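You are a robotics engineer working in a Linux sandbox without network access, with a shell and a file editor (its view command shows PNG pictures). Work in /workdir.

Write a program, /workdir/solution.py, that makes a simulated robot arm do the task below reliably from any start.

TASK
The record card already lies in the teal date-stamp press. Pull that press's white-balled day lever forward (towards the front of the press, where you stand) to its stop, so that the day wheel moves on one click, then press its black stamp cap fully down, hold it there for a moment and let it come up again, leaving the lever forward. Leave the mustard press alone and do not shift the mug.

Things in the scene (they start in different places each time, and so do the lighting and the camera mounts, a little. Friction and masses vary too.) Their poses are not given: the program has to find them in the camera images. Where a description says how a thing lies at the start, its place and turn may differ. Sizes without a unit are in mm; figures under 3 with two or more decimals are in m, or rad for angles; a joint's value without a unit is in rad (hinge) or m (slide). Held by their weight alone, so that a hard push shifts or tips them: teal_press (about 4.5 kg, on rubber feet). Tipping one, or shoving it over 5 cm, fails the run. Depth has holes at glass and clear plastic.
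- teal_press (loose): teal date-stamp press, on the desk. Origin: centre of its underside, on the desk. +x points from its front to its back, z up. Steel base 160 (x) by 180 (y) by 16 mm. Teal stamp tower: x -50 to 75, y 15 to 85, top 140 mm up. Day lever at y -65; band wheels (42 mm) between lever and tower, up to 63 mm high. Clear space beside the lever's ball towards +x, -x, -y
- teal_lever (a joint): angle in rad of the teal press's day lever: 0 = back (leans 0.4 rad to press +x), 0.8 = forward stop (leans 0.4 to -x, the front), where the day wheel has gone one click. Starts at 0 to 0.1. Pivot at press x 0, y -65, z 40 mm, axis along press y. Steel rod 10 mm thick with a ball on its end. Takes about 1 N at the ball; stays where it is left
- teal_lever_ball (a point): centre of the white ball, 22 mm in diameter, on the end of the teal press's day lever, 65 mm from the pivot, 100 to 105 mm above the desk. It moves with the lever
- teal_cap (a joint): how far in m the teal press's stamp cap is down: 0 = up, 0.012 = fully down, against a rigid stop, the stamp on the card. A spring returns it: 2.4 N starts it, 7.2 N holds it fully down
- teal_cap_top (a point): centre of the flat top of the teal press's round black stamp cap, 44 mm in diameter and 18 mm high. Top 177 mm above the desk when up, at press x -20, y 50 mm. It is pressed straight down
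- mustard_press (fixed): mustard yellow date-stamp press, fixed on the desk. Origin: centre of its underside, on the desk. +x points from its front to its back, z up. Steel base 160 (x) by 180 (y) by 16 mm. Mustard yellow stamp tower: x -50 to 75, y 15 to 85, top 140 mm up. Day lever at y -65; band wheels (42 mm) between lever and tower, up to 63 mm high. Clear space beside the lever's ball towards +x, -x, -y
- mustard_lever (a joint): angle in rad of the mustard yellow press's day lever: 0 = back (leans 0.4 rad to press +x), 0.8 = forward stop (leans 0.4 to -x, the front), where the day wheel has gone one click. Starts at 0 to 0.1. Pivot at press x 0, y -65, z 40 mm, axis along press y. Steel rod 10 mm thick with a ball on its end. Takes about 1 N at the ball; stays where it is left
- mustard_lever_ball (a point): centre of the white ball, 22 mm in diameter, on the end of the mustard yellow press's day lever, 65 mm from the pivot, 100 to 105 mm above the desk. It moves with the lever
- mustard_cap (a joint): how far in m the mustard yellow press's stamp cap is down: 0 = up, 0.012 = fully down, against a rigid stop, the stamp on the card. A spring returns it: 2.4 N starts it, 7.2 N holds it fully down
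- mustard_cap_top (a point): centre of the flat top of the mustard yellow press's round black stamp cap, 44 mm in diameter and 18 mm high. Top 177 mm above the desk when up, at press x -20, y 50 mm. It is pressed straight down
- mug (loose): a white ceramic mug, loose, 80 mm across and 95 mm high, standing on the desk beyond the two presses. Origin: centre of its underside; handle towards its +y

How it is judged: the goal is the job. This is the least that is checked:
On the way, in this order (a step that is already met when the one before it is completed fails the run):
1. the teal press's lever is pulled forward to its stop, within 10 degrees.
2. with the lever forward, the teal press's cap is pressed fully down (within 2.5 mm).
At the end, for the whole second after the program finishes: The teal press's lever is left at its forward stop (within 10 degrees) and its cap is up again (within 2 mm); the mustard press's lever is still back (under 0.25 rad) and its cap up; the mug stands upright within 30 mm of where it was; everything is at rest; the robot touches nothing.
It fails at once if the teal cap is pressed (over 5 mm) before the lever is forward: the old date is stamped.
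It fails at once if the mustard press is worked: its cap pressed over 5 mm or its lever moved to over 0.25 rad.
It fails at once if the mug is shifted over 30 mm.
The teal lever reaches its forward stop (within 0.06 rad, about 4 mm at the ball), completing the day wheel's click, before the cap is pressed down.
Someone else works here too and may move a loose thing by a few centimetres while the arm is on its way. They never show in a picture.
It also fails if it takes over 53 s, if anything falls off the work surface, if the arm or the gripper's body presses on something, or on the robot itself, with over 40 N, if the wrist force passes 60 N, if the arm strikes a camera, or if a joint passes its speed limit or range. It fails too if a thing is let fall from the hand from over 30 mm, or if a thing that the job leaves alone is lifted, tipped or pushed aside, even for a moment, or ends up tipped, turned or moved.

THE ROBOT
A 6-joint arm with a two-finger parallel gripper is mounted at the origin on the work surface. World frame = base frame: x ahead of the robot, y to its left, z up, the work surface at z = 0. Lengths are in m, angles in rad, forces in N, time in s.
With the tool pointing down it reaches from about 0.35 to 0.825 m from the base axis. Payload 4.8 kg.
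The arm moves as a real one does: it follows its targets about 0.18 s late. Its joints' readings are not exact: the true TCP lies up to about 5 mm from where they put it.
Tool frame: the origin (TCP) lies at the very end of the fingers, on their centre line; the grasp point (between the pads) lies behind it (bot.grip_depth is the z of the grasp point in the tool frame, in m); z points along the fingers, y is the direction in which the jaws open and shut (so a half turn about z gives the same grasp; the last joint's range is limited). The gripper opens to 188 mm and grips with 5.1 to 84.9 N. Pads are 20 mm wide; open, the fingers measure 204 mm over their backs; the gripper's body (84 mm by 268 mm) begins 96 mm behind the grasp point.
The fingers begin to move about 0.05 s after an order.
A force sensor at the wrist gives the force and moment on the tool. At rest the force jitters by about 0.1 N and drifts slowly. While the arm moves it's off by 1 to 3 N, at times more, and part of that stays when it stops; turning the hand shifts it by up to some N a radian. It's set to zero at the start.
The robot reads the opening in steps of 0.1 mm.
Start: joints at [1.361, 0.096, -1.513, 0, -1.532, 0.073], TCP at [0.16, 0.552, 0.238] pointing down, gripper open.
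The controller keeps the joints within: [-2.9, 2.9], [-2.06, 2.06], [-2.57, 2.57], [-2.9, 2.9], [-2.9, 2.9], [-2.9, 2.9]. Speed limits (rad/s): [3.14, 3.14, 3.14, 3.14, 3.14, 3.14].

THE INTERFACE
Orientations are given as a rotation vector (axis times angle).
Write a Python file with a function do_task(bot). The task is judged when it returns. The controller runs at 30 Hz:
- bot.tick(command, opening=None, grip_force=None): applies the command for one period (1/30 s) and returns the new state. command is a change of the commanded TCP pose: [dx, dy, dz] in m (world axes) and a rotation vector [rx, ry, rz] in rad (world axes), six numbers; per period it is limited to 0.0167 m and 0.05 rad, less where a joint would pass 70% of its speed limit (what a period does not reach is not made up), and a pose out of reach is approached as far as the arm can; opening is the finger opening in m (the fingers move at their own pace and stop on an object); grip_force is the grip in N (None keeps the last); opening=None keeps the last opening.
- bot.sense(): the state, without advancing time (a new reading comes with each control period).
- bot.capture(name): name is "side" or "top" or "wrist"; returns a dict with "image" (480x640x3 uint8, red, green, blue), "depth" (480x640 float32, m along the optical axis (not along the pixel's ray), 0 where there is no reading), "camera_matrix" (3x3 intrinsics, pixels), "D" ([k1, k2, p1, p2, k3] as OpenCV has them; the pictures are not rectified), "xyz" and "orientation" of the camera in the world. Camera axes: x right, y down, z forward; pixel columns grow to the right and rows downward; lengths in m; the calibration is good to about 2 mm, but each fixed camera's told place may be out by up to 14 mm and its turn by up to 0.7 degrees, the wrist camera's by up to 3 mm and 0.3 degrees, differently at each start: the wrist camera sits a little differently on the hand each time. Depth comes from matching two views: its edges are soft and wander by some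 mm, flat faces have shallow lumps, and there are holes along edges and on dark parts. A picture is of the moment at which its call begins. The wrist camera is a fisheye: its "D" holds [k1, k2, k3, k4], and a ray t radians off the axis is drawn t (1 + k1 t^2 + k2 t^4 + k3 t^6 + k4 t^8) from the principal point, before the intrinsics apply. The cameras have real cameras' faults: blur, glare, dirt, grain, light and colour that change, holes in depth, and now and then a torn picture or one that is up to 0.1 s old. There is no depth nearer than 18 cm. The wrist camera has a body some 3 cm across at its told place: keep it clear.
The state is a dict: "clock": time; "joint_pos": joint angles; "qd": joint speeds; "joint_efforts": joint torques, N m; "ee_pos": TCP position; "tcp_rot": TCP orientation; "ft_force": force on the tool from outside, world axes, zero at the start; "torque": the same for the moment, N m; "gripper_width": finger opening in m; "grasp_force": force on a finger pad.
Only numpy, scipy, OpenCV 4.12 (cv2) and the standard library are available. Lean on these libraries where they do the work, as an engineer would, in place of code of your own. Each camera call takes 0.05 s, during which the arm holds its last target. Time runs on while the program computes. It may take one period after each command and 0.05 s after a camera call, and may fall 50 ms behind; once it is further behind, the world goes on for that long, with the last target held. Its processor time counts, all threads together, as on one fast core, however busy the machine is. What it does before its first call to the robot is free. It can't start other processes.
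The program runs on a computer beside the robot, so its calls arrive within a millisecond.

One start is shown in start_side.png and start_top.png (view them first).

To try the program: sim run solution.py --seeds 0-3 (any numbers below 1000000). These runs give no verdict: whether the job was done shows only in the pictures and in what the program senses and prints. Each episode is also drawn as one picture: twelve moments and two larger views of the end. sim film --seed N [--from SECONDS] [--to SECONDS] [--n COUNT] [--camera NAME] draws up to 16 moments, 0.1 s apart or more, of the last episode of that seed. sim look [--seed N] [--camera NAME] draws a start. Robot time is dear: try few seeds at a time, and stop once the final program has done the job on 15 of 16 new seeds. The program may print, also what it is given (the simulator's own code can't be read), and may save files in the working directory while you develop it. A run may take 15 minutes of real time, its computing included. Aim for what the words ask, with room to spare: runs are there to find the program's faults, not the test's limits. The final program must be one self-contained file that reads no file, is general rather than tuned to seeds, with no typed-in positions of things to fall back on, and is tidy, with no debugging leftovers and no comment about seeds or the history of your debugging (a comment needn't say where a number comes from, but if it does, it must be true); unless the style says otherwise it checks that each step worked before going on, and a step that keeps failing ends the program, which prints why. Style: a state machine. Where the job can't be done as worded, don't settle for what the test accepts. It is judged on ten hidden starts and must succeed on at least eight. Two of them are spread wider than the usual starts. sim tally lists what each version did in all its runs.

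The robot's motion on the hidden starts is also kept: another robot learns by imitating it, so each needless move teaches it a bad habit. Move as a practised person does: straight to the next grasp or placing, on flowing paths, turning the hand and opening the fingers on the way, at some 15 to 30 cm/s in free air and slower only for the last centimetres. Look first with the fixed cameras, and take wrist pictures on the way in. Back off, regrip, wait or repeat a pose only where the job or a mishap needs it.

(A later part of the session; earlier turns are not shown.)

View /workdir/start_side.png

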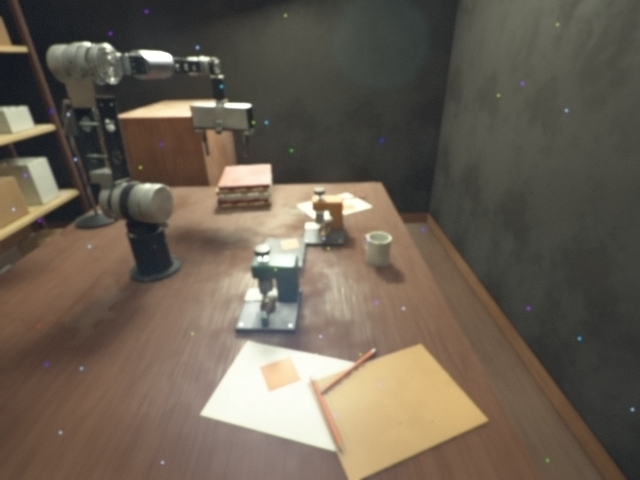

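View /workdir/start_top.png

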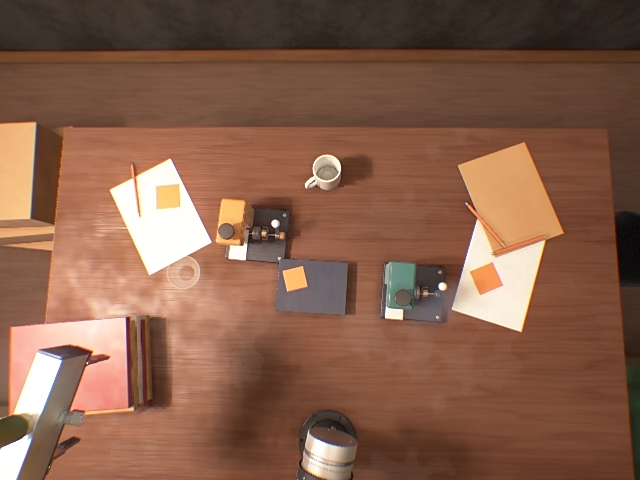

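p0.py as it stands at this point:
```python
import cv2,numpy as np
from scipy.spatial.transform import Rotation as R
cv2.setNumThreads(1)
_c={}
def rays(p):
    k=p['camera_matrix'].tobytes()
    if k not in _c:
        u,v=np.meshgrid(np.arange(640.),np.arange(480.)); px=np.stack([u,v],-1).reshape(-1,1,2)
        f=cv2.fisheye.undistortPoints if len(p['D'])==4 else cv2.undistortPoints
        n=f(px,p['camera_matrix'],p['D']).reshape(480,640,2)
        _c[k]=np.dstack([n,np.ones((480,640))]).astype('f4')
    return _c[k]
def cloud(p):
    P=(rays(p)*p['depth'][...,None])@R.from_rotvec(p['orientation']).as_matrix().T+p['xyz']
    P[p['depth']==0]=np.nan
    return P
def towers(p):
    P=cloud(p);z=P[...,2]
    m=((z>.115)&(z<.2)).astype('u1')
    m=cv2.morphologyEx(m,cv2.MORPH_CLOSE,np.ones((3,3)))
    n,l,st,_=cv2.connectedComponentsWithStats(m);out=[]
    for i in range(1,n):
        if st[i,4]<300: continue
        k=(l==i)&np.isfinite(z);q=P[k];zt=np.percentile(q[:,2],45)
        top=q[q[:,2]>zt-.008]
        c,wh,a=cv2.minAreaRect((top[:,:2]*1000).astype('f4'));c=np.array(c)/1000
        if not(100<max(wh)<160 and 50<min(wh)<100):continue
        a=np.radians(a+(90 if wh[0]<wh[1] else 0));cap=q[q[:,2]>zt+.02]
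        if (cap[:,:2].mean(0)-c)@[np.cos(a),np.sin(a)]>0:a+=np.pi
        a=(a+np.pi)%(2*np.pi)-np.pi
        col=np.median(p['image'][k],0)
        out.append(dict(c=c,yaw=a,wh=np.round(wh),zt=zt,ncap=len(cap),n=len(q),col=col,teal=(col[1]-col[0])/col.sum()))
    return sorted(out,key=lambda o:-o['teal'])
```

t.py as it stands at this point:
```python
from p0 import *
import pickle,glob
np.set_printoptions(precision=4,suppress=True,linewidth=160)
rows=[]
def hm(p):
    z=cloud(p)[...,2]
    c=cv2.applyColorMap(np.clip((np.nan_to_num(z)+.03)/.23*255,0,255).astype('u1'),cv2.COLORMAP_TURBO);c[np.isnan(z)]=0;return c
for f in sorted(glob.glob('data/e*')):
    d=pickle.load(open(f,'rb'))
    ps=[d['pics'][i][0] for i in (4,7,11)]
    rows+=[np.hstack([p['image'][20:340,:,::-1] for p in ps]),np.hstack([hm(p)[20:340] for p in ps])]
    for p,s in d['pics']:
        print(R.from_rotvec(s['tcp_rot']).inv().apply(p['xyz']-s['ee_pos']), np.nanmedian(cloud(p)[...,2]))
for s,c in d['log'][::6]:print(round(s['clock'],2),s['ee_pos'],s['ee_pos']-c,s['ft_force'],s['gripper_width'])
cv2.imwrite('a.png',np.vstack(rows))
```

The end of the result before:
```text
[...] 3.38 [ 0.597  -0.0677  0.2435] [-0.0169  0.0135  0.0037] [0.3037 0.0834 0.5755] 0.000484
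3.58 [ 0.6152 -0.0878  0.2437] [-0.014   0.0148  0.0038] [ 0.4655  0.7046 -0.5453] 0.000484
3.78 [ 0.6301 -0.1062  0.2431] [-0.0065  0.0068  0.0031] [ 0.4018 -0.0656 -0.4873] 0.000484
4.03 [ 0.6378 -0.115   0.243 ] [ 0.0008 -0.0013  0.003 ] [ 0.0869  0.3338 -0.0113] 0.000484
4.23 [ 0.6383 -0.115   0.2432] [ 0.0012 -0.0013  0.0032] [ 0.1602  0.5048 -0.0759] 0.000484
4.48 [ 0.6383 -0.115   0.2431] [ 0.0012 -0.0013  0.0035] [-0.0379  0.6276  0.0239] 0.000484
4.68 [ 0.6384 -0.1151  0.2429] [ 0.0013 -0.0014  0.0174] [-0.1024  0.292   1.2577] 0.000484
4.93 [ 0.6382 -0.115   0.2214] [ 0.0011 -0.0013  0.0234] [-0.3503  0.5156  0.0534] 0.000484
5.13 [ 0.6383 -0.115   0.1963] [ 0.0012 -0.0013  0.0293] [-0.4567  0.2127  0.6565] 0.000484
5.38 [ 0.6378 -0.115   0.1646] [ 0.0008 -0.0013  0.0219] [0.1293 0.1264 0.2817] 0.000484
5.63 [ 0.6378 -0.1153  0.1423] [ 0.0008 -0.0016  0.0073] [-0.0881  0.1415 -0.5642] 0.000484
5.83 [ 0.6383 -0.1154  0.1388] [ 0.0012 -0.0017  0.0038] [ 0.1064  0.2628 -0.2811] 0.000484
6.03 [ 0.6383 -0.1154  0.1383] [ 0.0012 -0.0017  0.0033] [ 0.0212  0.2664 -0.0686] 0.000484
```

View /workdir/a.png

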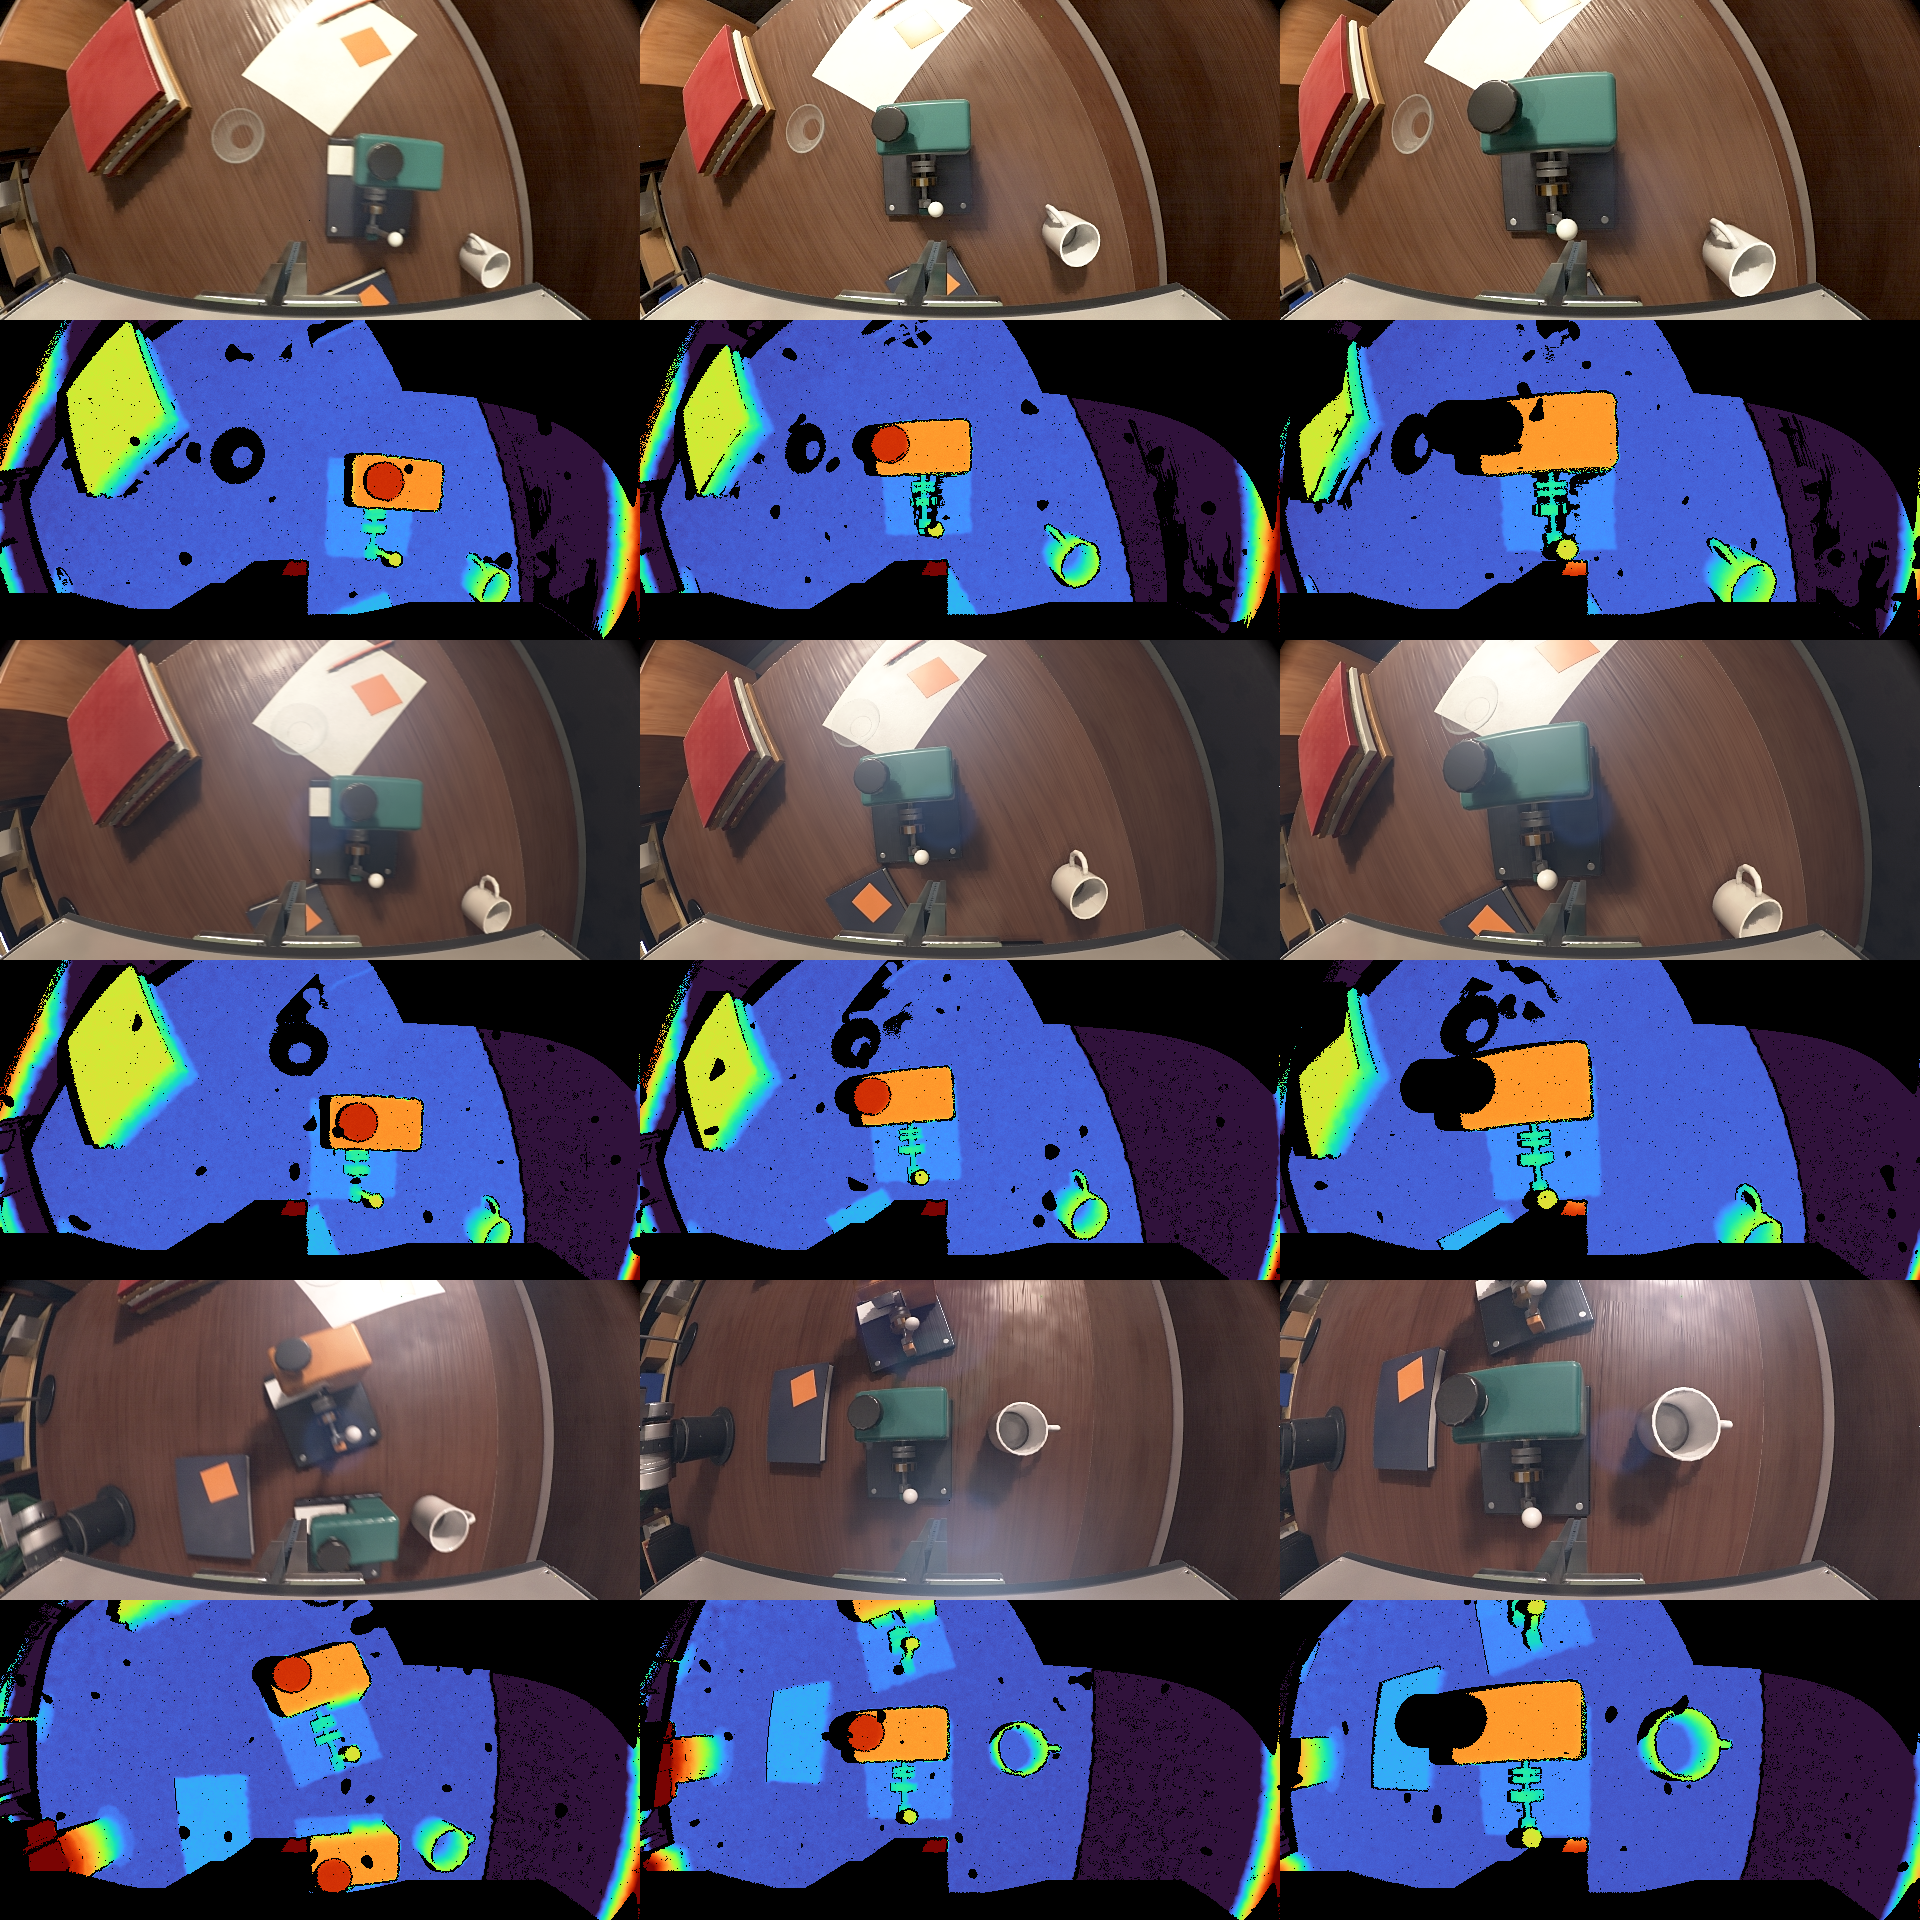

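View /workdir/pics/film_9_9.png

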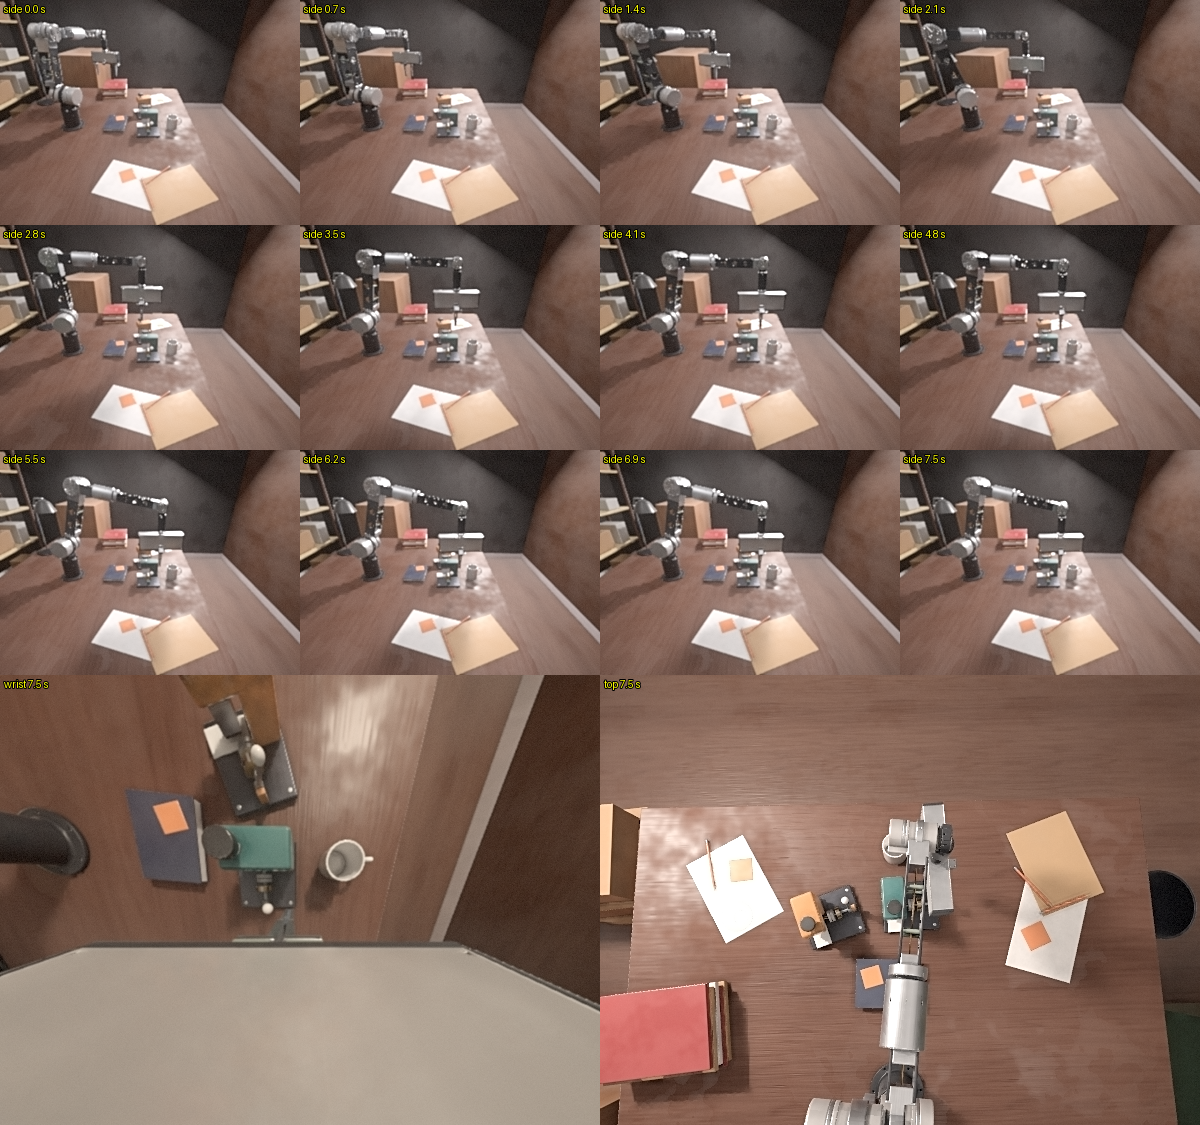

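```bash
cd /workdir; cat > t.py <<'E'
from p0 import *
import pickle,glob
from scipy.optimize import least_squares
np.set_printoptions(precision=1,suppress=True,linewidth=190)
ims=[]
for f in sorted(glob.glob('data/e*')):
    d=pickle.load(open(f,'rb'));o=towers(d['top'])[0];print(f,o['c']*1000,np.degrees(o['yaw']))
    for p,s in d['pics'][2:]:
        P=cloud(p);T=R.from_rotvec(s['tcp_rot']).inv().apply((P-s['ee_pos']).reshape(-1,3))*1000
        fm=(np.abs(T)<[25,25,25]).all(1);F=T[fm]
        z=P[...,2];m=(np.linalg.norm(P[...,:2]-o['c'],axis=2)<.11)&(abs(z-.137)<.015)&~fm.reshape(480,640)
        if m.sum()<200:continue
        zt=np.median(z[m]);m&=abs(z-zt)<.004
        m=cv2.morphologyEx(m.astype('u1'),cv2.MORPH_OPEN,np.ones((3,3)))>0
        c,wh,a=cv2.minAreaRect((P[m][:,:2]*1000).astype('f4'));a+=90*(wh[0]<wh[1]);a=(a+90)%180-90
        Rz=R.from_euler('z',a,degrees=True);org=np.r_[c,zt*1000]-Rz.apply([12.5,50,140])
        L=Rz.inv().apply(P.reshape(-1,3)[~fm]*1000-org)
        B=L[(abs(L-[0,-65,107])<[45,20,13]).all(1)];C=L[(abs(L-[-20,50,177])<[35,35,4]).all(1)]
        b=least_squares(lambda c:np.linalg.norm(B-c,axis=1)-11,B.mean(0)-[0,0,7],loss='soft_l1').x if len(B)>10 else None
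        cc=np.r_[cv2.minEnclosingCircle(C[:,:2].astype('f4'))] if len(C)>10 else None
        print(s['ee_pos']*1000,org,round(a,1),np.sort(wh),len(B),b,cc)
    for lo in range(-24,4,4):
        k=F[(F[:,2]>lo)&(F[:,2]<lo+4)]
        if len(k):print(lo,len(k),np.percentile(k[:,0],[2,50,98]),np.percentile(k[:,1],[2,50,98]))
    ims.append(cv2.resize(p['image'][225:325,245:345,::-1],None,fx=6,fy=6,interpolation=2))
    for y in(-8,8):
      for x,z in((10,0),(10,-23)):
        w=s['ee_pos']+R.from_rotvec(s['tcp_rot']).apply(np.array([x,y,z])/1000);q=R.from_rotvec(p['orientation']).inv().apply(w-p['xyz'])
        u=cv2.fisheye.projectPoints(q.reshape(1,1,3),np.zeros(3),np.zeros(3),p['camera_matrix'],p['D'])[0].ravel()
        cv2.circle(ims[-1],tuple(((u+.5-[245,225])*6).astype(int).tolist()),3,(0,0,255),-1)
cv2.imwrite('a.png',np.hstack(ims))
E
python3 t.py
```

View /workdir/a.png

```text
data/e_400627.pkl [606.  275.3] -27.042251586914034
[299.3 423.7 240.2] [587.5 235.   -2.1] -26.3 [ 64.5 123.1] 0 None [-18.4  48.6  22. ]
[389.1 337.8 240.8] [588.5 233.7  -3.1] -25.7 [ 65.6 120.5] 95 [ 26.9 -66.8 101.4] [-18.   49.5  22.2]
[476.2 254.9 242. ] [590.  232.1  -4. ] -25.1 [ 64.8 119.9] 130 [ 23.1 -63.9 100.7] [-19.9  50.7  21.6]
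[550.  190.7 242.7] [590.6 231.8  -4.7] -25.4 [ 65.  120.1] 136 [ 22.  -65.4 101.2] [-19.9  49.9  21.2]
[589.  155.4 243. ] [591.5 230.3  -5.1] -25.0 [ 65.9 119.7] 141 [ 21.3 -64.9 101.1] [-20.8  51.1  20.8]
[592.9 151.4 243.1] [590.9 231.   -5.2] -25.1 [ 66.2 120.4] 122 [ 22.4 -63.7 101.4] [-19.5  51.4  21.3]
[593.5 151.8 236.9] [590.9 231.4  -5.2] -25.9 [ 66.3 119.9] 152 [ 23.2 -63.8 101.1] [-20.4  50.6  21.1]
[592.9 151.6 191.3] [590.7 231.1  -5.3] -25.7 [ 66.3 119.3] 197 [ 21.9 -63.4 100.9] [-20.3  51.1  21.3]
[592.4 152.1 147.6] [590.3 231.7  -5.5] -26.3 [ 66.6 119.5] 198 [ 24.2 -63.8 101.6] None
[592.7 152.3 138.2] [590.4 231.9  -5.5] -25.8 [ 66.9 119.5] 309 [ 23.7 -64.1 101.4] None
-24 37 [7.  7.8 8.1] [-6.7  0.3  8.2]
-20 33 [5.8 7.7 8.2] [-6.7  0.4  8.9]
-16 34 [6.9 7.6 8.1] [-7.   0.7  7.9]
-12 38 [7.  7.8 8.5] [-7.   0.4  8.2]
-8 22 [7.  7.8 8.4] [-7.2 -0.2  6.9]
-4 6 [6.3 7.  7.7] [-6.8  5.2  7.6]
0 2 [5.4 5.6 5.8] [-0.4  2.2  4.8]
data/e_412316.pkl [585. 313.] -28.692646026611346
[291.1 436.  240.1] [541.9 272.3  -2.2] -25.0 [ 66.3 123.9] 4 None [-19.5  48.9  22.6]
[376.2 358.9 240.8] [543.1 270.8  -2.8] -25.0 [ 65.1 122.5] 96 [ 22.9 -66.3 100.9] [-19.7  50.5  21.6]
[458.4 283.6 242. ] [542.2 270.9  -3.6] -25.6 [ 66.1 119.8] 122 [ 24.5 -66.5 102. ] [-18.8  50.5  21.1]
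[527.8 226.  242.6] [543.4 269.9  -4.2] -26.0 [ 65.9 119.3] 129 [ 22.5 -64.4 101. ] [-19.5  50.7  21.2]
[564.9 192.9 243. ] [545.4 269.3  -4.4] -25.7 [ 65.7 119.1] 122 [ 19.4 -63.5 101.4] [-20.8  50.6  21.1]
[568.3 189.9 243.1] [546.1 269.3  -4.5] -25.0 [ 65.4 120. ] 130 [ 19.2 -65.5 101.5] [-20.9  50.3  21. ]
[569.1 190.2 237. ] [544.6 269.9  -4.4] -26.3 [ 67.1 119.9] 123 [ 21.6 -64.6 101.4] [-20.3  49.2  21.3]
[568.4 189.9 191.3] [544.6 269.9  -4.5] -26.6 [ 67.3 119. ] 181 [ 22.5 -63.8 101.6] [-20.8  49.6  21.5]
[568.1 189.8 147.7] [544.9 269.4  -4.7] -25.4 [ 65.8 120.4] 252 [ 20.7 -64.4 101.9] None
[568.4 190.  138.3] [544.8 269.   -4.7] -25.4 [ 66.4 119.6] 272 [ 20.4 -64.2 101.8] None
-24 38 [7.  8.  8.9] [-7.4 -0.2  8. ]
-20 39 [6.2 8.3 9.5] [-7.5 -1.6  7.8]
-16 33 [4.7 7.8 9.7] [-6.6  0.2  7.4]
-12 27 [4.4 7.8 9.2] [-5.4  0.7  7.6]
-8 21 [0.3 8.1 9. ] [-5.9  0.6  7.5]
-4 8 [3.  7.2 8.2] [-6.6 -0.9  7.5]
0 5 [4.5 5.2 7.1] [-7.1  4.1  7.3]
data/e_413458.pkl [588.9  -1. ] 2.8585534095764165
[507.4  58.5 242.5] [565.4 -57.   -6.2] 3.2 [ 66.6 121.3] 0 None [-19.7  50.6  21.5]
[587.1 -52.3 243.5] [563.1 -55.7  -6.2] 1.3 [ 65.5 122.8] 39 [ 21.  -65.2 102.4] [-18.9  48.7  21.6]
[ 633.4 -111.3  243. ] [565.6 -56.5  -6.1] 2.2 [ 65.8 120.9] 130 [ 18.  -65.5 101.2] [-20.8  50.5  21.5]
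[ 638.3 -115.   243.1] [564.2 -56.4  -6.1] 1.7 [ 67.  120.6] 126 [ 18.7 -65.1 101.2] [-20.4  49.9  21.4]
[ 638.8 -115.1  236.8] [565.3 -55.8  -6. ] 1.9 [ 65.7 119.5] 141 [ 18.3 -65.7 101.2] [-21.4  50.3  21.7]
[ 638.3 -115.   191.3] [565.5 -56.1  -5.6] 1.7 [ 66.1 120. ] 172 [ 18.  -64.3 100.8] [-21.1  49.4  22.1]
[ 637.9 -115.   147.7] [565.4 -56.2  -5.3] 2.2 [ 67.3 120.8] 260 [ 19.3 -65.9 101.5] None
[ 638.3 -115.4  138.3] [564.1 -56.1  -5.1] 1.5 [ 67.9 121.6] 283 [ 21.2 -65.6 101.3] None
-24 35 [ 9.3 10.  10.4] [-7.  -0.6  8.3]
-20 36 [ 5.4  9.8 10.6] [-7.3  1.8  8.8]
-16 27 [ 8.2  9.9 10.2] [-6.5  1.1  8.7]
-12 33 [ 8.9  9.6 10.1] [-7.   0.9  8.2]
-8 26 [ 9.   9.8 10.4] [-6.8  1.   8. ]
-4 4 [8.5 9.3 9.5] [-4.3  1.   6.8]
0 6 [4.7 7.6 8.7] [-6.5  6.7  8.5]
```

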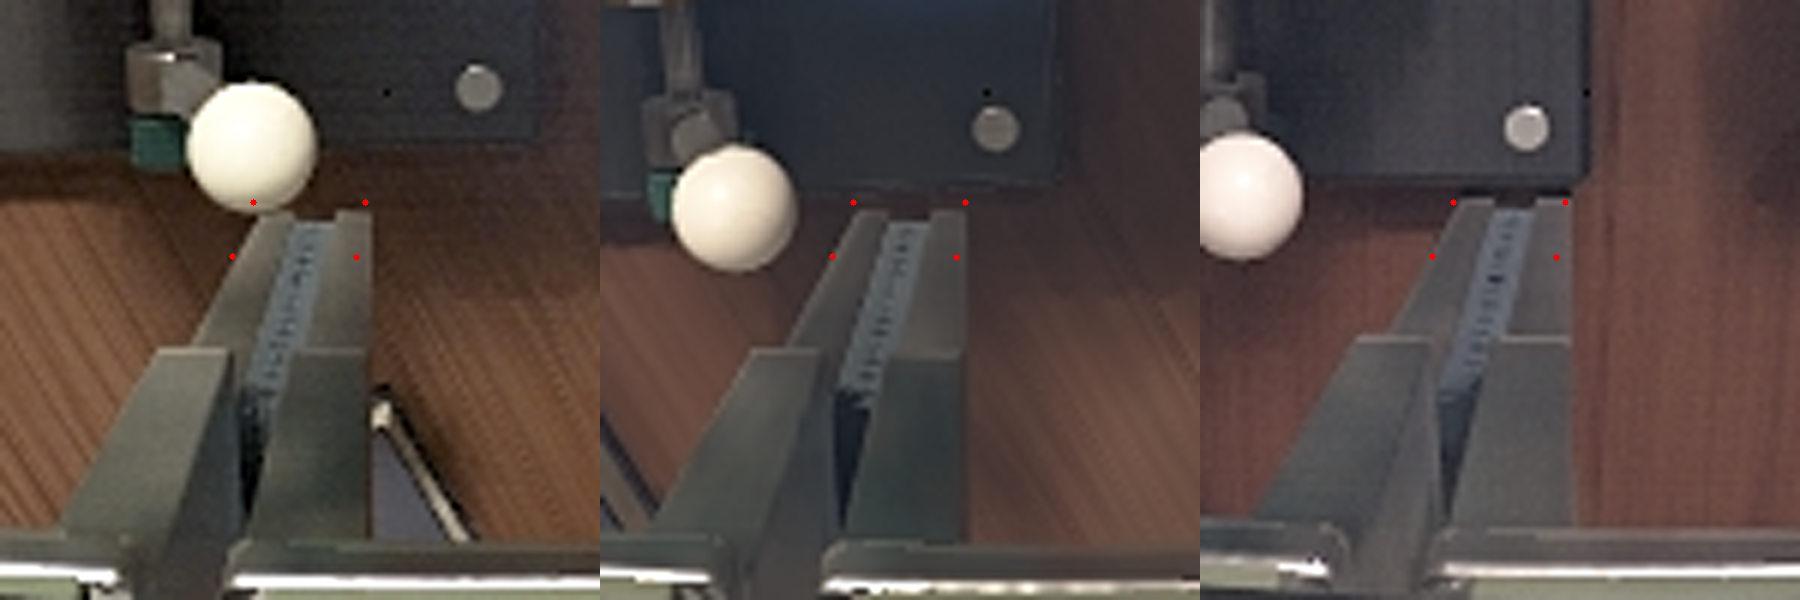

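```bash
cd /workdir; cat > solution.py <<'E'
"""Move the teal press's day wheel on one click, then stamp the card.

The shut fingers serve as one fingertip: it goes down behind the white ball,
draws it forward until the stop is felt, and then presses the cap. A fixed
camera finds the press; wrist pictures taken on the way keep track of it.

    SURVEY -> APPROACH -> PULL -> CROSS -> STAMP -> RELEASE -> DONE

A state that fails leads to RECOVER, which lifts the hand for another try.
"""
from collections import Counter
from dataclasses import dataclass
from enum import Enum, auto

import cv2
import numpy as np
from scipy.optimize import least_squares
from scipy.spatial.transform import Rotation

cv2.setNumThreads(1)

# The press in its own frame (m, rad).
TOWER_TOP = np.array([0.0125, 0.050, 0.140])
TOWER_FLAT = np.array([0.120, 0.066])  # the top without its rounded edges
WHEELS = np.array([0.0, -0.025, 0.050])
CAP_TOP = np.array([-0.020, 0.050, 0.177])
CAP_RADIUS = 0.022
CAP_TRAVEL = 0.012
PIVOT = np.array([0.0, -0.065, 0.040])
LEVER_LENGTH = 0.065
BALL_RADIUS = 0.011
BALL_SWING = LEVER_LENGTH * np.sin(0.4)  # the ball's x: + when back, - when forward

# Where the fingertip goes, in the same frame.
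TRAVEL_Z = 0.235
CROSS_Z = 0.210
LOOK_Z = 0.150  # lower down, the tower is soon too near for wrist depth
FINGER_THICKNESS = 0.008
HOOK_DEPTH = 0.009  # fingertip below the ball's centre
HOOK_GAP = 0.012  # room behind the ball on the way down

# Motion (m, rad, s) and forces (N).
DT = 1 / 30
LAG_TICKS = 5
FREE_SPEED = 0.28
NEAR_SPEED = 0.18
PULL_SPEED = 0.06
PRESS_SPEED = 0.025
FEEL_SPEED = 0.010
ACCELERATION = 0.8
BRAKING = 0.4
TURN_SPEED = 0.9
TURN_ACCELERATION = 3.0
LAST_JOINT_RANGE = 2.7
BUMP_FORCE = 15.0
LEVER_STOP_FORCE = 5.0
STAMP_FORCE = 13.0
STAMP_HOLD = 0.7
MAX_TRIES = 3

UP = np.array([0.0, 0.0, 1.0])


class StepFailed(Exception):
    """A step did not have the effect it should have had."""


def wrap(angle):
    return (angle + np.pi) % (2 * np.pi) - np.pi


def limit(vector, size):
    return vector * min(1.0, size / max(np.linalg.norm(vector), 1e-9))


def heading(yaw):
    return np.array([np.cos(yaw), np.sin(yaw), 0.0])


def ball_at(x):
    """The ball's centre in the press frame, given its x."""
    x = np.clip(x, -BALL_SWING, BALL_SWING)
    return PIVOT + [x, 0.0, np.sqrt(LEVER_LENGTH ** 2 - x ** 2)]


@dataclass
class Pose:
    """Place and turn of a press."""
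    origin: np.ndarray
    yaw: float

    @property
    def axes(self):
        return Rotation.from_euler("z", self.yaw).as_matrix()

    def world(self, points):
        return np.asarray(points) @ self.axes.T + self.origin

    def local(self, points):
        return (points - self.origin) @ self.axes

    def agrees(self, other):
        return (np.linalg.norm(self.origin - other.origin) < 0.005
                and abs(wrap(self.yaw - other.yaw)) < 0.05)

    def midway(self, other):
        return Pose((self.origin + other.origin) / 2, self.yaw + wrap(other.yaw - self.yaw) / 2)


# ---------------------------------------------------------------- seeing

@dataclass
class Sighting:
    """A press as one picture shows it."""
    pose: Pose
    tealness: float  # green less red, over brightness: negative for mustard
    points: np.ndarray  # the raised points around it, in the world


class Camera:
    def __init__(self, bot, name):
        self.bot, self.name, self.rays = bot, name, None

    def capture(self):
        """World points and colours of the pixels that have depth."""
        shot = self.bot.capture(self.name)
        if self.rays is None:
            self.rays = self.pixel_rays(shot)
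        depth = shot["depth"].ravel()
        valid = np.flatnonzero(depth > 0)
        axes = Rotation.from_rotvec(shot["orientation"]).as_matrix()
        points = (self.rays[valid] * depth[valid, None]) @ axes.T.astype(np.float32)
        return points + np.float32(shot["xyz"]), shot["image"].reshape(-1, 3)[valid]

    def pixel_rays(self, shot, step=4):
        """Each pixel's ray at unit depth, interpolated from a coarser grid."""
        rows, cols = shot["depth"].shape
        grid = np.dstack(np.meshgrid(np.arange(0, cols, step), np.arange(0, rows, step))) + (step - 1) / 2
        undistort = cv2.fisheye.undistortPoints if self.name == "wrist" else cv2.undistortPoints
        xy = undistort(grid.reshape(-1, 1, 2), shot["camera_matrix"], shot["D"])
        xy = cv2.resize(xy.reshape(grid.shape).astype(np.float32), (cols, rows))
        return cv2.convertPointsToHomogeneous(xy.reshape(-1, 2)).reshape(-1, 3)


def in_box(points, centre, half_size):
    return points[(np.abs(points - centre) < half_size).all(axis=1)]


def clusters(xy, cell=0.004, least=120):
    """Index arrays of the groups of points that hang together in plan."""
    if len(xy) < least:
        return []
    cells = ((xy - xy.min(axis=0)) / cell).astype(int)
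    plan = np.zeros(cells.max(axis=0) + 1, np.uint8)
    plan[tuple(cells.T)] = 1
    labels = cv2.connectedComponents(cv2.dilate(plan, np.ones((3, 3))))[1][tuple(cells.T)]
    return [np.flatnonzero(labels == i) for i in np.flatnonzero(np.bincount(labels) >= least)]


def find_presses(points, colours, flatness, size_tolerance):
    """The presses in a point cloud, known by their towers' tops; the most teal first."""
    desk = points[::10, 2][np.abs(points[::10, 2]) < 0.035]
    if not len(desk):
        return []
    height = points[:, 2] - np.median(desk)
    raised = (height > 0.035) & (height < 0.195) & (np.hypot(points[:, 0], points[:, 1]) < 1.0)
    points, colours, height = points[raised], colours[raised], height[raised]
    tall = np.flatnonzero(height > TOWER_TOP[2] - 0.018)
    found = []
    for group in clusters(points[tall, :2]):
        top = tall[group]
        top = top[height[top] < TOWER_TOP[2] + 0.018]
        if len(top):
            level = np.median(points[top, 2])
            top = top[np.abs(points[top, 2] - level) < flatness]
        if len(top) < 60:
            continue
        centre, size, degrees = cv2.minAreaRect(points[top, :2] * 1000)
        if np.abs(np.sort(size)[::-1] / 1000 - TOWER_FLAT).max() > size_tolerance:
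            continue
        centre = np.append(np.divide(centre, 1000), level)
        around = in_box(points, centre, 0.16)
        yaw = np.radians(degrees + (90 if size[0] < size[1] else 0))
        poses = [Pose(Pose(centre, a).world(-TOWER_TOP), wrap(a)) for a in (yaw, yaw + np.pi)]
        pose = max(poses, key=lambda p: cap_and_wheel_count(p.local(around)))
        red, green, blue = np.median(colours[top], axis=0)
        found.append(Sighting(pose, (green - red) / (red + green + blue + 1), around))
    return sorted(found, key=lambda sighting: -sighting.tealness)


def cap_and_wheel_count(local):
    """How many points lie where the cap and the wheels belong: tells front from back."""
    return len(in_box(local, CAP_TOP, [CAP_RADIUS, CAP_RADIUS, 0.015])) + len(in_box(local, WHEELS, 0.025))


def find_ball_x(local):
    """The ball's x among points in the press frame, or None if it is not seen."""
    shell = in_box(local, ball_at(0) + 0.003 * UP, [0.045, 0.018, 0.012])
    if len(shell) < 30:
        return None
    centre = least_squares(lambda c: np.linalg.norm(shell - c, axis=1) - BALL_RADIUS,
                           np.median(shell, axis=0) - 0.7 * BALL_RADIUS * UP,
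                           loss="soft_l1", f_scale=0.001, max_nfev=15).x
    return centre[0] if np.linalg.norm(centre - ball_at(centre[0])) < 0.006 else None


def find_cap_depression(local):
    """How far the cap is down, among points in the press frame, or None if it is not seen."""
    face = in_box(local, CAP_TOP, [0.7 * CAP_RADIUS, 0.7 * CAP_RADIUS, 0.02])
    return CAP_TOP[2] - np.median(face[:, 2]) if len(face) >= 30 else None


class Tracker:
    """What is known of the teal press. A wrist picture may be stale or torn,
    so the pose counts as confirmed only when two of them agree."""

    def __init__(self, bot):
        self.bot = bot
        self.cameras = {name: Camera(bot, name) for name in ("top", "side", "wrist")}
        self.pose = None
        self.recent = []
        self.confirmed = False
        self.last_look = -np.inf

    def survey(self, camera):
        """Find the press with a fixed camera; says whether that worked."""
        found = find_presses(*self.cameras[camera].capture(), flatness=0.009, size_tolerance=0.025)
        if not found:
            return False
        # Glare can bleach the teal press: then it is the one that is not mustard.
        best, worst = found[0].tealness, found[-1].tealness
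        if best < 0.03 and (best < -0.02 or best - worst < 0.05):
            return False
        self.pose = found[0].pose
        return True

    def look(self):
        """Update the pose from a wrist picture. Returns the points seen, in the press frame."""
        state = self.bot.sense()
        self.last_look = state["clock"]
        points, colours = self.cameras["wrist"].capture()
        found = [s for s in find_presses(points, colours, flatness=0.004, size_tolerance=0.007)
                 if s.tealness > 0 and np.linalg.norm(s.pose.origin - self.pose.origin) < 0.15]
        if not found:
            return np.empty((0, 3))
        seen = found[0].pose
        matches = [pose for pose in self.recent[-2:] if pose.agrees(seen)]
        self.recent.append(seen)
        self.confirmed = bool(matches)
        self.pose = seen.midway(matches[-1]) if matches else seen
        return seen.local(found[0].points)


# ---------------------------------------------------------------- moving

class Arm:
    """Velocity control of the hand, which points down with its fingers shut."""

    def __init__(self, bot):
        self.bot = bot
        self.state = bot.sense()
        self.target = np.array(self.state["ee_pos"])
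        self.steps = [np.zeros(3)]
        self.velocity = np.zeros(3)
        tool_x = Rotation.from_rotvec(self.state["tcp_rot"]).apply([1, 0, 0])
        self.yaw = self.goal_yaw = np.arctan2(tool_x[1], tool_x[0])
        self.turn_rate = 0.0
        joints = self.state["joint_pos"]
        self.yaw_offset = self.yaw - joints[0] + joints[5]

    @property
    def position(self):
        return np.asarray(self.state["ee_pos"])

    @property
    def force(self):
        return np.asarray(self.state["ft_force"])

    @property
    def clock(self):
        return self.state["clock"]

    def face(self, yaw, place):
        """Turn the tool's x towards yaw, as far as the last joint allows at place."""
        neutral = np.arctan2(place[1], place[0]) + self.yaw_offset
        wanted = self.yaw + wrap(yaw - self.yaw)
        self.goal_yaw = np.clip(wanted, neutral - LAST_JOINT_RANGE, neutral + LAST_JOINT_RANGE)

    def drive(self, velocity):
        """One period, tending to the given velocity and to the goal yaw."""
        self.velocity = self.velocity + limit(velocity - self.velocity, ACCELERATION * DT)
        rate = np.clip(3.0 * (self.goal_yaw - self.yaw), -TURN_SPEED, TURN_SPEED)
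        self.turn_rate += limit(rate - self.turn_rate, TURN_ACCELERATION * DT)
        step, turn = self.velocity * DT, self.turn_rate * DT
        self.state = self.bot.tick([*step, 0.0, 0.0, turn], opening=0.0, grip_force=30.0)
        self.target += step
        self.yaw += turn
        self.steps.append(step)

    def drive_free(self, velocity):
        """One period in free air, where the reckoned target can be trued to the readings."""
        self.drive(velocity)
        if np.linalg.norm(self.force) > BUMP_FORCE:
            raise StepFailed("the hand bumped into something")


class Route:
    """Steers along waypoints, cutting the corners. The points may move meanwhile."""

    def __init__(self, arm, speeds, corner):
        self.arm, self.speeds, self.corner = arm, speeds, corner
        self.leg = 0
        self.left = np.inf

    def advance(self, points, end_speed=0.0):
        """One period along the route; says whether its end is reached."""
        arm, last = self.arm, len(points) - 1
        self.leg = min(self.leg, last)
        while self.leg < last and np.linalg.norm(points[self.leg] - arm.target) < self.corner:
            self.leg += 1
        legs = np.diff([arm.target, *points[self.leg:]], axis=0)
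        lengths = np.linalg.norm(legs, axis=1)
        self.left = lengths.sum()
        speed = min(self.speeds[self.leg], np.sqrt(end_speed ** 2 + 2 * BRAKING * self.left),
                    end_speed + 10 * self.left)
        if self.leg < last:
            speed = min(speed, np.sqrt(self.speeds[self.leg + 1] ** 2 + 2 * BRAKING * (lengths[0] - self.corner)))
        arm.drive_free(limit(legs[0] / DT, speed))
        return self.left < 0.002


# ---------------------------------------------------------------- the job

class State(Enum):
    SURVEY = auto()
    APPROACH = auto()
    PULL = auto()
    CROSS = auto()
    STAMP = auto()
    RELEASE = auto()
    RECOVER = auto()
    DONE = auto()
    FAILED = auto()


class Job:
    """One method for each state: it returns the next state or raises StepFailed."""

    def __init__(self, bot):
        self.arm = Arm(bot)
        self.press = Tracker(bot)
        self.ball_x = BALL_SWING
        self.lever_forward = False
        self.stamped = False
        self.failures = Counter()

    def run(self):
        steps = {State.SURVEY: self.survey, State.APPROACH: self.approach, State.PULL: self.pull,
                 State.CROSS: self.cross, State.STAMP: self.stamp, State.RELEASE: self.release,
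                 State.RECOVER: self.recover}
        state, trouble = State.SURVEY, None
        while state in steps:
            try:
                state = steps[state]()
            except StepFailed as error:
                trouble = f"{state.name} failed: {error}"
                print(trouble)
                self.failures[state] += 1
                state = State.RECOVER
        print("Done: day moved on and card stamped." if state is State.DONE
              else f"Giving up after {MAX_TRIES} tries. {trouble}")

    def survey(self):
        """Find the teal press with the fixed cameras."""
        if not any(self.press.survey(camera) for camera in ("top", "top", "side")):
            raise StepFailed("the fixed cameras do not show the teal press")
        return State.APPROACH

    def approach(self):
        """Fly over and curve down behind the ball, correcting from wrist pictures."""
        arm, press = self.arm, self.press
        route = Route(arm, [FREE_SPEED, NEAR_SPEED, NEAR_SPEED], corner=0.045)
        looks = [0.28, 0.16, 0.10, 0.05]  # way left to go at each picture
        deadline = arm.clock + 8.0
        arrived = False
        while not (arrived and press.confirmed):
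            if arm.clock > deadline:
                raise StepFailed("the wrist camera cannot confirm where the press is")
            hook = self.hook_point(self.ball_x + HOOK_GAP)
            arm.face(press.pose.yaw + np.pi / 2, hook)
            points = [self.above(hook, TRAVEL_Z - 0.01), self.above(hook, LOOK_Z), hook]
            waiting = not press.confirmed and len(looks) <= 1
            arrived = route.advance(points[:2] if waiting else points) and not waiting
            if waiting:
                due = arm.clock - press.last_look > 0.15
            else:
                due = bool(looks) and route.left < looks[0]
                looks = [way for way in looks if way <= route.left]
            if due:
                self.look_at_ball()
        return State.PULL

    def pull(self):
        """Draw the ball along its arc until the stop is felt."""
        arm, pose = self.arm, self.press.pose
        forward = -heading(pose.yaw)
        end = self.hook_point(-BALL_SWING)
        rest_force = arm.force
        felt = 0
        while felt < 3:
            left = (end - arm.target) @ forward
            if left < -0.015:
                raise StepFailed("the lever's stop was not felt")
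            load = (rest_force - arm.force) @ forward
            felt = felt + 1 if load > LEVER_STOP_FORCE else 0
            speed = 0.0 if felt else np.clip(6 * (left - 0.001), FEEL_SPEED, PULL_SPEED)
            arm.drive(speed * forward + 10 * (self.hook_point(left - BALL_SWING) - arm.target))
        short = (end - arm.position) @ forward
        if short > 0.007:
            raise StepFailed(f"the finger was stopped {short * 1000:.0f} mm short of the lever's stop")
        return State.CROSS

    def cross(self):
        """Rise off the ball, see that it stays forward, and arch over onto the cap."""
        arm, press = self.arm, self.press
        route = Route(arm, [NEAR_SPEED] * 4, corner=0.025)
        clear = arm.target + 0.008 * heading(press.pose.yaw) + 0.04 * UP
        rise = [] if self.lever_forward else [clear, self.above(clear, CROSS_Z)]
        doubts = 0
        arrived = False
        while not (arrived and self.lever_forward):
            if (not self.lever_forward and press.pose.local(arm.position)[2] > LOOK_Z - 0.01
                    and arm.clock - press.last_look > 0.1):
                self.lever_forward = self.look_at_ball() and self.ball_x < 0.0035 - BALL_SWING
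                doubts += not self.lever_forward
                if doubts > 5:
                    raise StepFailed("the lever is not seen at its forward stop")
            cap = press.pose.world(CAP_TOP)
            onward = [self.above(cap, CROSS_Z), cap + 0.007 * UP] if self.lever_forward else []
            arrived = route.advance(rise + onward, end_speed=PRESS_SPEED if onward else 0.0)
        return State.STAMP

    def stamp(self):
        """Press the cap against its stop and hold it there."""
        arm = self.arm
        bottom = self.press.pose.world(CAP_TOP) - CAP_TRAVEL * UP
        rest_force = arm.force
        deadline = arm.clock + 6.0
        held = 0.0
        while held < STAMP_HOLD:
            error = bottom - arm.target
            if error[2] > 0.012 or arm.clock > deadline:
                raise StepFailed("the cap's stop was not felt")
            load = (arm.force - rest_force)[2]
            held = held + DT if load > 0.8 * STAMP_FORCE else 0.0
            speed = np.clip(-6 * error[2], FEEL_SPEED, PRESS_SPEED)
            speed *= np.clip(1.5 * (1 - load / STAMP_FORCE), -1, 1) * (0.3 if held else 1.0)
            arm.drive(np.append(10 * error[:2], -speed))
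        short = arm.position[2] - bottom[2]
        if short > 0.006:
            raise StepFailed(f"the cap stuck {short * 1000:.0f} mm above its stop")
        self.stamped = True
        return State.RELEASE

    def release(self):
        """Let the cap come up, stop clear above it and see that it is up."""
        self.lift()
        for _ in range(3):
            depression = find_cap_depression(self.press.look())
            if depression is not None and depression < 0.003:
                return State.DONE
        raise StepFailed("the cap is not seen up again")

    def recover(self):
        """Lift clear, then take the job up again at the first part not yet done."""
        if self.press.pose is not None:
            self.lift()
        if max(self.failures.values()) >= MAX_TRIES:
            return State.FAILED
        if self.stamped:
            return State.RELEASE
        if not self.press.recent:
            return State.SURVEY
        self.look_at_ball()
        return State.CROSS if self.lever_forward else State.APPROACH

    def look_at_ball(self):
        """Take a wrist picture; says whether it showed the ball."""
        x = find_ball_x(self.press.look())
        if x is not None:
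            self.ball_x = x
        return x is not None

    def hook_point(self, x):
        """Where the TCP is when the finger's back touches, from behind, a ball at x."""
        tip = self.press.pose.world([x, PIVOT[1], ball_at(x)[2] - HOOK_DEPTH])
        return tip + (BALL_RADIUS + FINGER_THICKNESS) * heading(self.arm.goal_yaw - np.pi / 2)

    def above(self, point, height):
        return np.append(point[:2], self.press.pose.origin[2] + height)

    def lift(self):
        """Rise straight to travel height and come to rest."""
        arm = self.arm
        goal = self.above(arm.position, TRAVEL_Z)
        while np.linalg.norm(goal - arm.target) > 0.002:
            arm.drive(limit(7 * (goal - arm.target), NEAR_SPEED))
        for _ in range(LAG_TICKS):
            arm.drive(np.zeros(3))


def do_task(bot):
    Job(bot).run()
E
cat > tail.py <<'E'

import pickle
class Spy:
    def __init__(s,b): s.b=b;s.log=[];s.pics=[];s.job=None;s.name=''
    def sense(s): return s.b.sense()
    def tick(s,c,**k):
        r=s.b.tick(c,**k);s.log.append((s.name,r,s.job.arm.target+c[:3]));return r
    def capture(s,n):
        st=s.b.sense();p=s.b.capture(n);s.pics.append((n,p,st));return p
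def do_task(bot):
    np.set_printoptions(precision=1,suppress=True,linewidth=190)
    sp=Spy(bot);j=sp.job=Job(sp)
    def w(n):
        f=getattr(j,n)
        def g():
            sp.name=n;i=len(sp.log)
            try: return f()
            finally:
                if j.press.pose is not None: print(n,'end %.2f'%j.arm.clock,j.press.pose.local(j.arm.position)*1000,'F',j.arm.force,'peak %.1f'%max([0]+[np.linalg.norm(l[1]['ft_force']) for l in sp.log[i:]]),'q6 %.2f'%j.arm.state['joint_pos'][5], (j.press.pose.origin*1000,round(np.degrees(j.press.pose.yaw))) if n=='survey' else '')
        setattr(j,n,g)
    for n in 'survey approach pull cross stamp release recover'.split(): w(n)
    lk=j.press.look
    def look():
        L=lk();p=j.press;b=find_ball_x(L);c=find_cap_depression(L)
        print('   look %.2f'%j.arm.clock,p.pose.local(j.arm.position)*1000,*((p.recent[-1].origin*1000,'%.1f'%np.degrees(p.recent[-1].yaw),p.confirmed,'ball',b and round(b*1000,1),'cap',c and round(c*1000,1)) if len(L) else ['MISS']));return L
    j.press.look=look
    #HOOK
    try: j.run()
    finally:
        f='data/r_%d.pkl'%int(abs(sp.pics[0][1]['xyz'][0])*1e6);print(f)
        pickle.dump(dict(log=sp.log,pics=sp.pics,pose=(j.press.pose.origin,j.press.pose.yaw) if j.press.pose else None),open(f,'wb'))
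E
cat > t.py <<'E'
from solution import *
import pickle,glob,time
np.set_printoptions(precision=3,suppress=True,linewidth=190)
class B:
    def capture(s,n):return s.p
b=B()
def go(n,p,*a):
    b.p=p;t=time.process_time();f=find_presses(*Camera(b,n).capture(),*a);print(n,'%.3f'%(time.process_time()-t),[(s.pose.origin,round(np.degrees(s.pose.yaw)),round(float(s.tealness),2)) for s in f])
for f in sorted(glob.glob('data/g*')):
    d=pickle.load(open(f,'rb'));go('top',d['top'],.009,.025);go('side',d['side'],.009,.025)
for f in sorted(glob.glob('data/e*')):
    d=pickle.load(open(f,'rb'));go('top',d['top'],.009,.025)
    for p,s in d['pics'][4:]:go('wrist',p,.004,.007)
E
python3 t.py
```

```text
top 0.033 [(array([ 0.43 , -0.211, -0.002]), 16, 0.12), (array([0.549, 0.21 , 0.001]), 0, -0.08)]
side 0.048 [(array([ 0.446, -0.233, -0.012]), 14, 0.12), (array([ 0.056, -0.047, -0.006]), 46, 0.01)]
top 0.062 [(array([ 0.576,  0.228, -0.012]), 4, 0.06), (array([ 0.552, -0.253, -0.016]), 3, -0.15)]
side 0.049 [(array([-0.002,  0.014,  0.008]), -162, 0.03), (array([ 0.552, -0.267,  0.001]), 0, -0.05), (array([0.556, 0.206, 0.003]), -5, -0.05)]
top 0.048 [(array([ 0.576, -0.112, -0.007]), -20, 0.12), (array([ 0.547,  0.141, -0.007]), -30, -0.04)]
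side 0.034 [(array([ 0.579, -0.109,  0.007]), -17, 0.06), (array([ 0.018, -0.083,  0.01 ]), 25, -0.03), (array([0.536, 0.137, 0.007]), -33, -0.04)]
top 0.061 [(array([0.55 , 0.275, 0.016]), -29, 0.1), (array([ 0.544, -0.122,  0.012]), -29, -0.16)]
side 0.049 [(array([ 0.553,  0.284, -0.006]), -27, 0.02), (array([ 0.031, -0.052, -0.003]), 26, 0.01), (array([ 0.545, -0.116, -0.002]), -33, -0.0)]
top 0.048 [(array([0.595, 0.208, 0.003]), -13, 0.11), (array([ 0.545, -0.245,  0.   ]), 14, -0.13)]
side 0.046 [(array([0.001, 0.027, 0.002]), -168, 0.0)]
top 0.049 [(array([ 0.486, -0.137,  0.008]), -10, 0.11), (array([0.531, 0.259, 0.003]), -15, -0.08)]
side 0.049 [(array([ 0.491, -0.121, -0.016]), -13, 0.0), (array([ 0.022, -0.063, -0.01 ]), 19, -0.03), (array([ 0.526,  0.279, -0.02 ]), -29, -0.05)]
top 0.048 [(array([0.572, 0.236, 0.001]), -27, 0.04), (array([ 0.526, -0.251,  0.003]), -40, -0.08)]
wrist 0.030 [(array([ 0.589,  0.232, -0.004]), -25, 0.14)]
wrist 0.018 [(array([ 0.59 ,  0.232, -0.005]), -25, 0.13)]
wrist 0.030 [(array([ 0.591,  0.232, -0.005]), -26, 0.13)]
wrist 0.018 [(array([ 0.59 ,  0.231, -0.005]), -26, 0.13)]
wrist 0.018 [(array([ 0.59 ,  0.231, -0.005]), -26, 0.13)]
wrist 0.031 [(array([ 0.591,  0.231, -0.005]), -26, 0.13)]
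wrist 0.031 [(array([ 0.59 ,  0.232, -0.005]), -26, 0.13)]
wrist 0.019 [(array([ 0.59 ,  0.232, -0.005]), -26, 0.13)]
top 0.048 [(array([0.55 , 0.275, 0.016]), -29, 0.1), (array([ 0.544, -0.122,  0.012]), -29, -0.16)]
wrist 0.031 [(array([ 0.543,  0.27 , -0.004]), -24, 0.11)]
wrist 0.031 [(array([ 0.544,  0.27 , -0.004]), -26, 0.09)]
wrist 0.019 [(array([ 0.545,  0.27 , -0.004]), -25, 0.08)]
wrist 0.031 [(array([ 0.545,  0.27 , -0.004]), -26, 0.08)]
wrist 0.031 [(array([ 0.545,  0.27 , -0.004]), -26, 0.08)]
wrist 0.031 [(array([ 0.545,  0.27 , -0.005]), -26, 0.08)]
wrist 0.019 [(array([ 0.545,  0.27 , -0.005]), -26, 0.08)]
wrist 0.032 [(array([ 0.545,  0.27 , -0.005]), -26, 0.08)]
top 0.035 [(array([ 0.579, -0.051,  0.004]), 4, 0.1), (array([0.547, 0.202, 0.003]), 18, -0.01)]
wrist 0.032 [(array([ 0.565, -0.057, -0.006]), 3, 0.11), (array([ 0.536,  0.197, -0.006]), 19, -0.13)]
wrist 0.019 [(array([ 0.565, -0.056, -0.006]), 2, 0.12)]
wrist 0.031 [(array([ 0.565, -0.056, -0.006]), 2, 0.11)]
wrist 0.031 [(array([ 0.565, -0.056, -0.006]), 2, 0.11)]
wrist 0.031 [(array([ 0.565, -0.056, -0.006]), 1, 0.11)]
wrist 0.031 [(array([ 0.565, -0.056, -0.006]), 2, 0.11)]
wrist 0.032 [(array([ 0.565, -0.056, -0.005]), 1, 0.11)]
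wrist 0.032 [(array([ 0.564, -0.056, -0.005]), 2, 0.11)]
```

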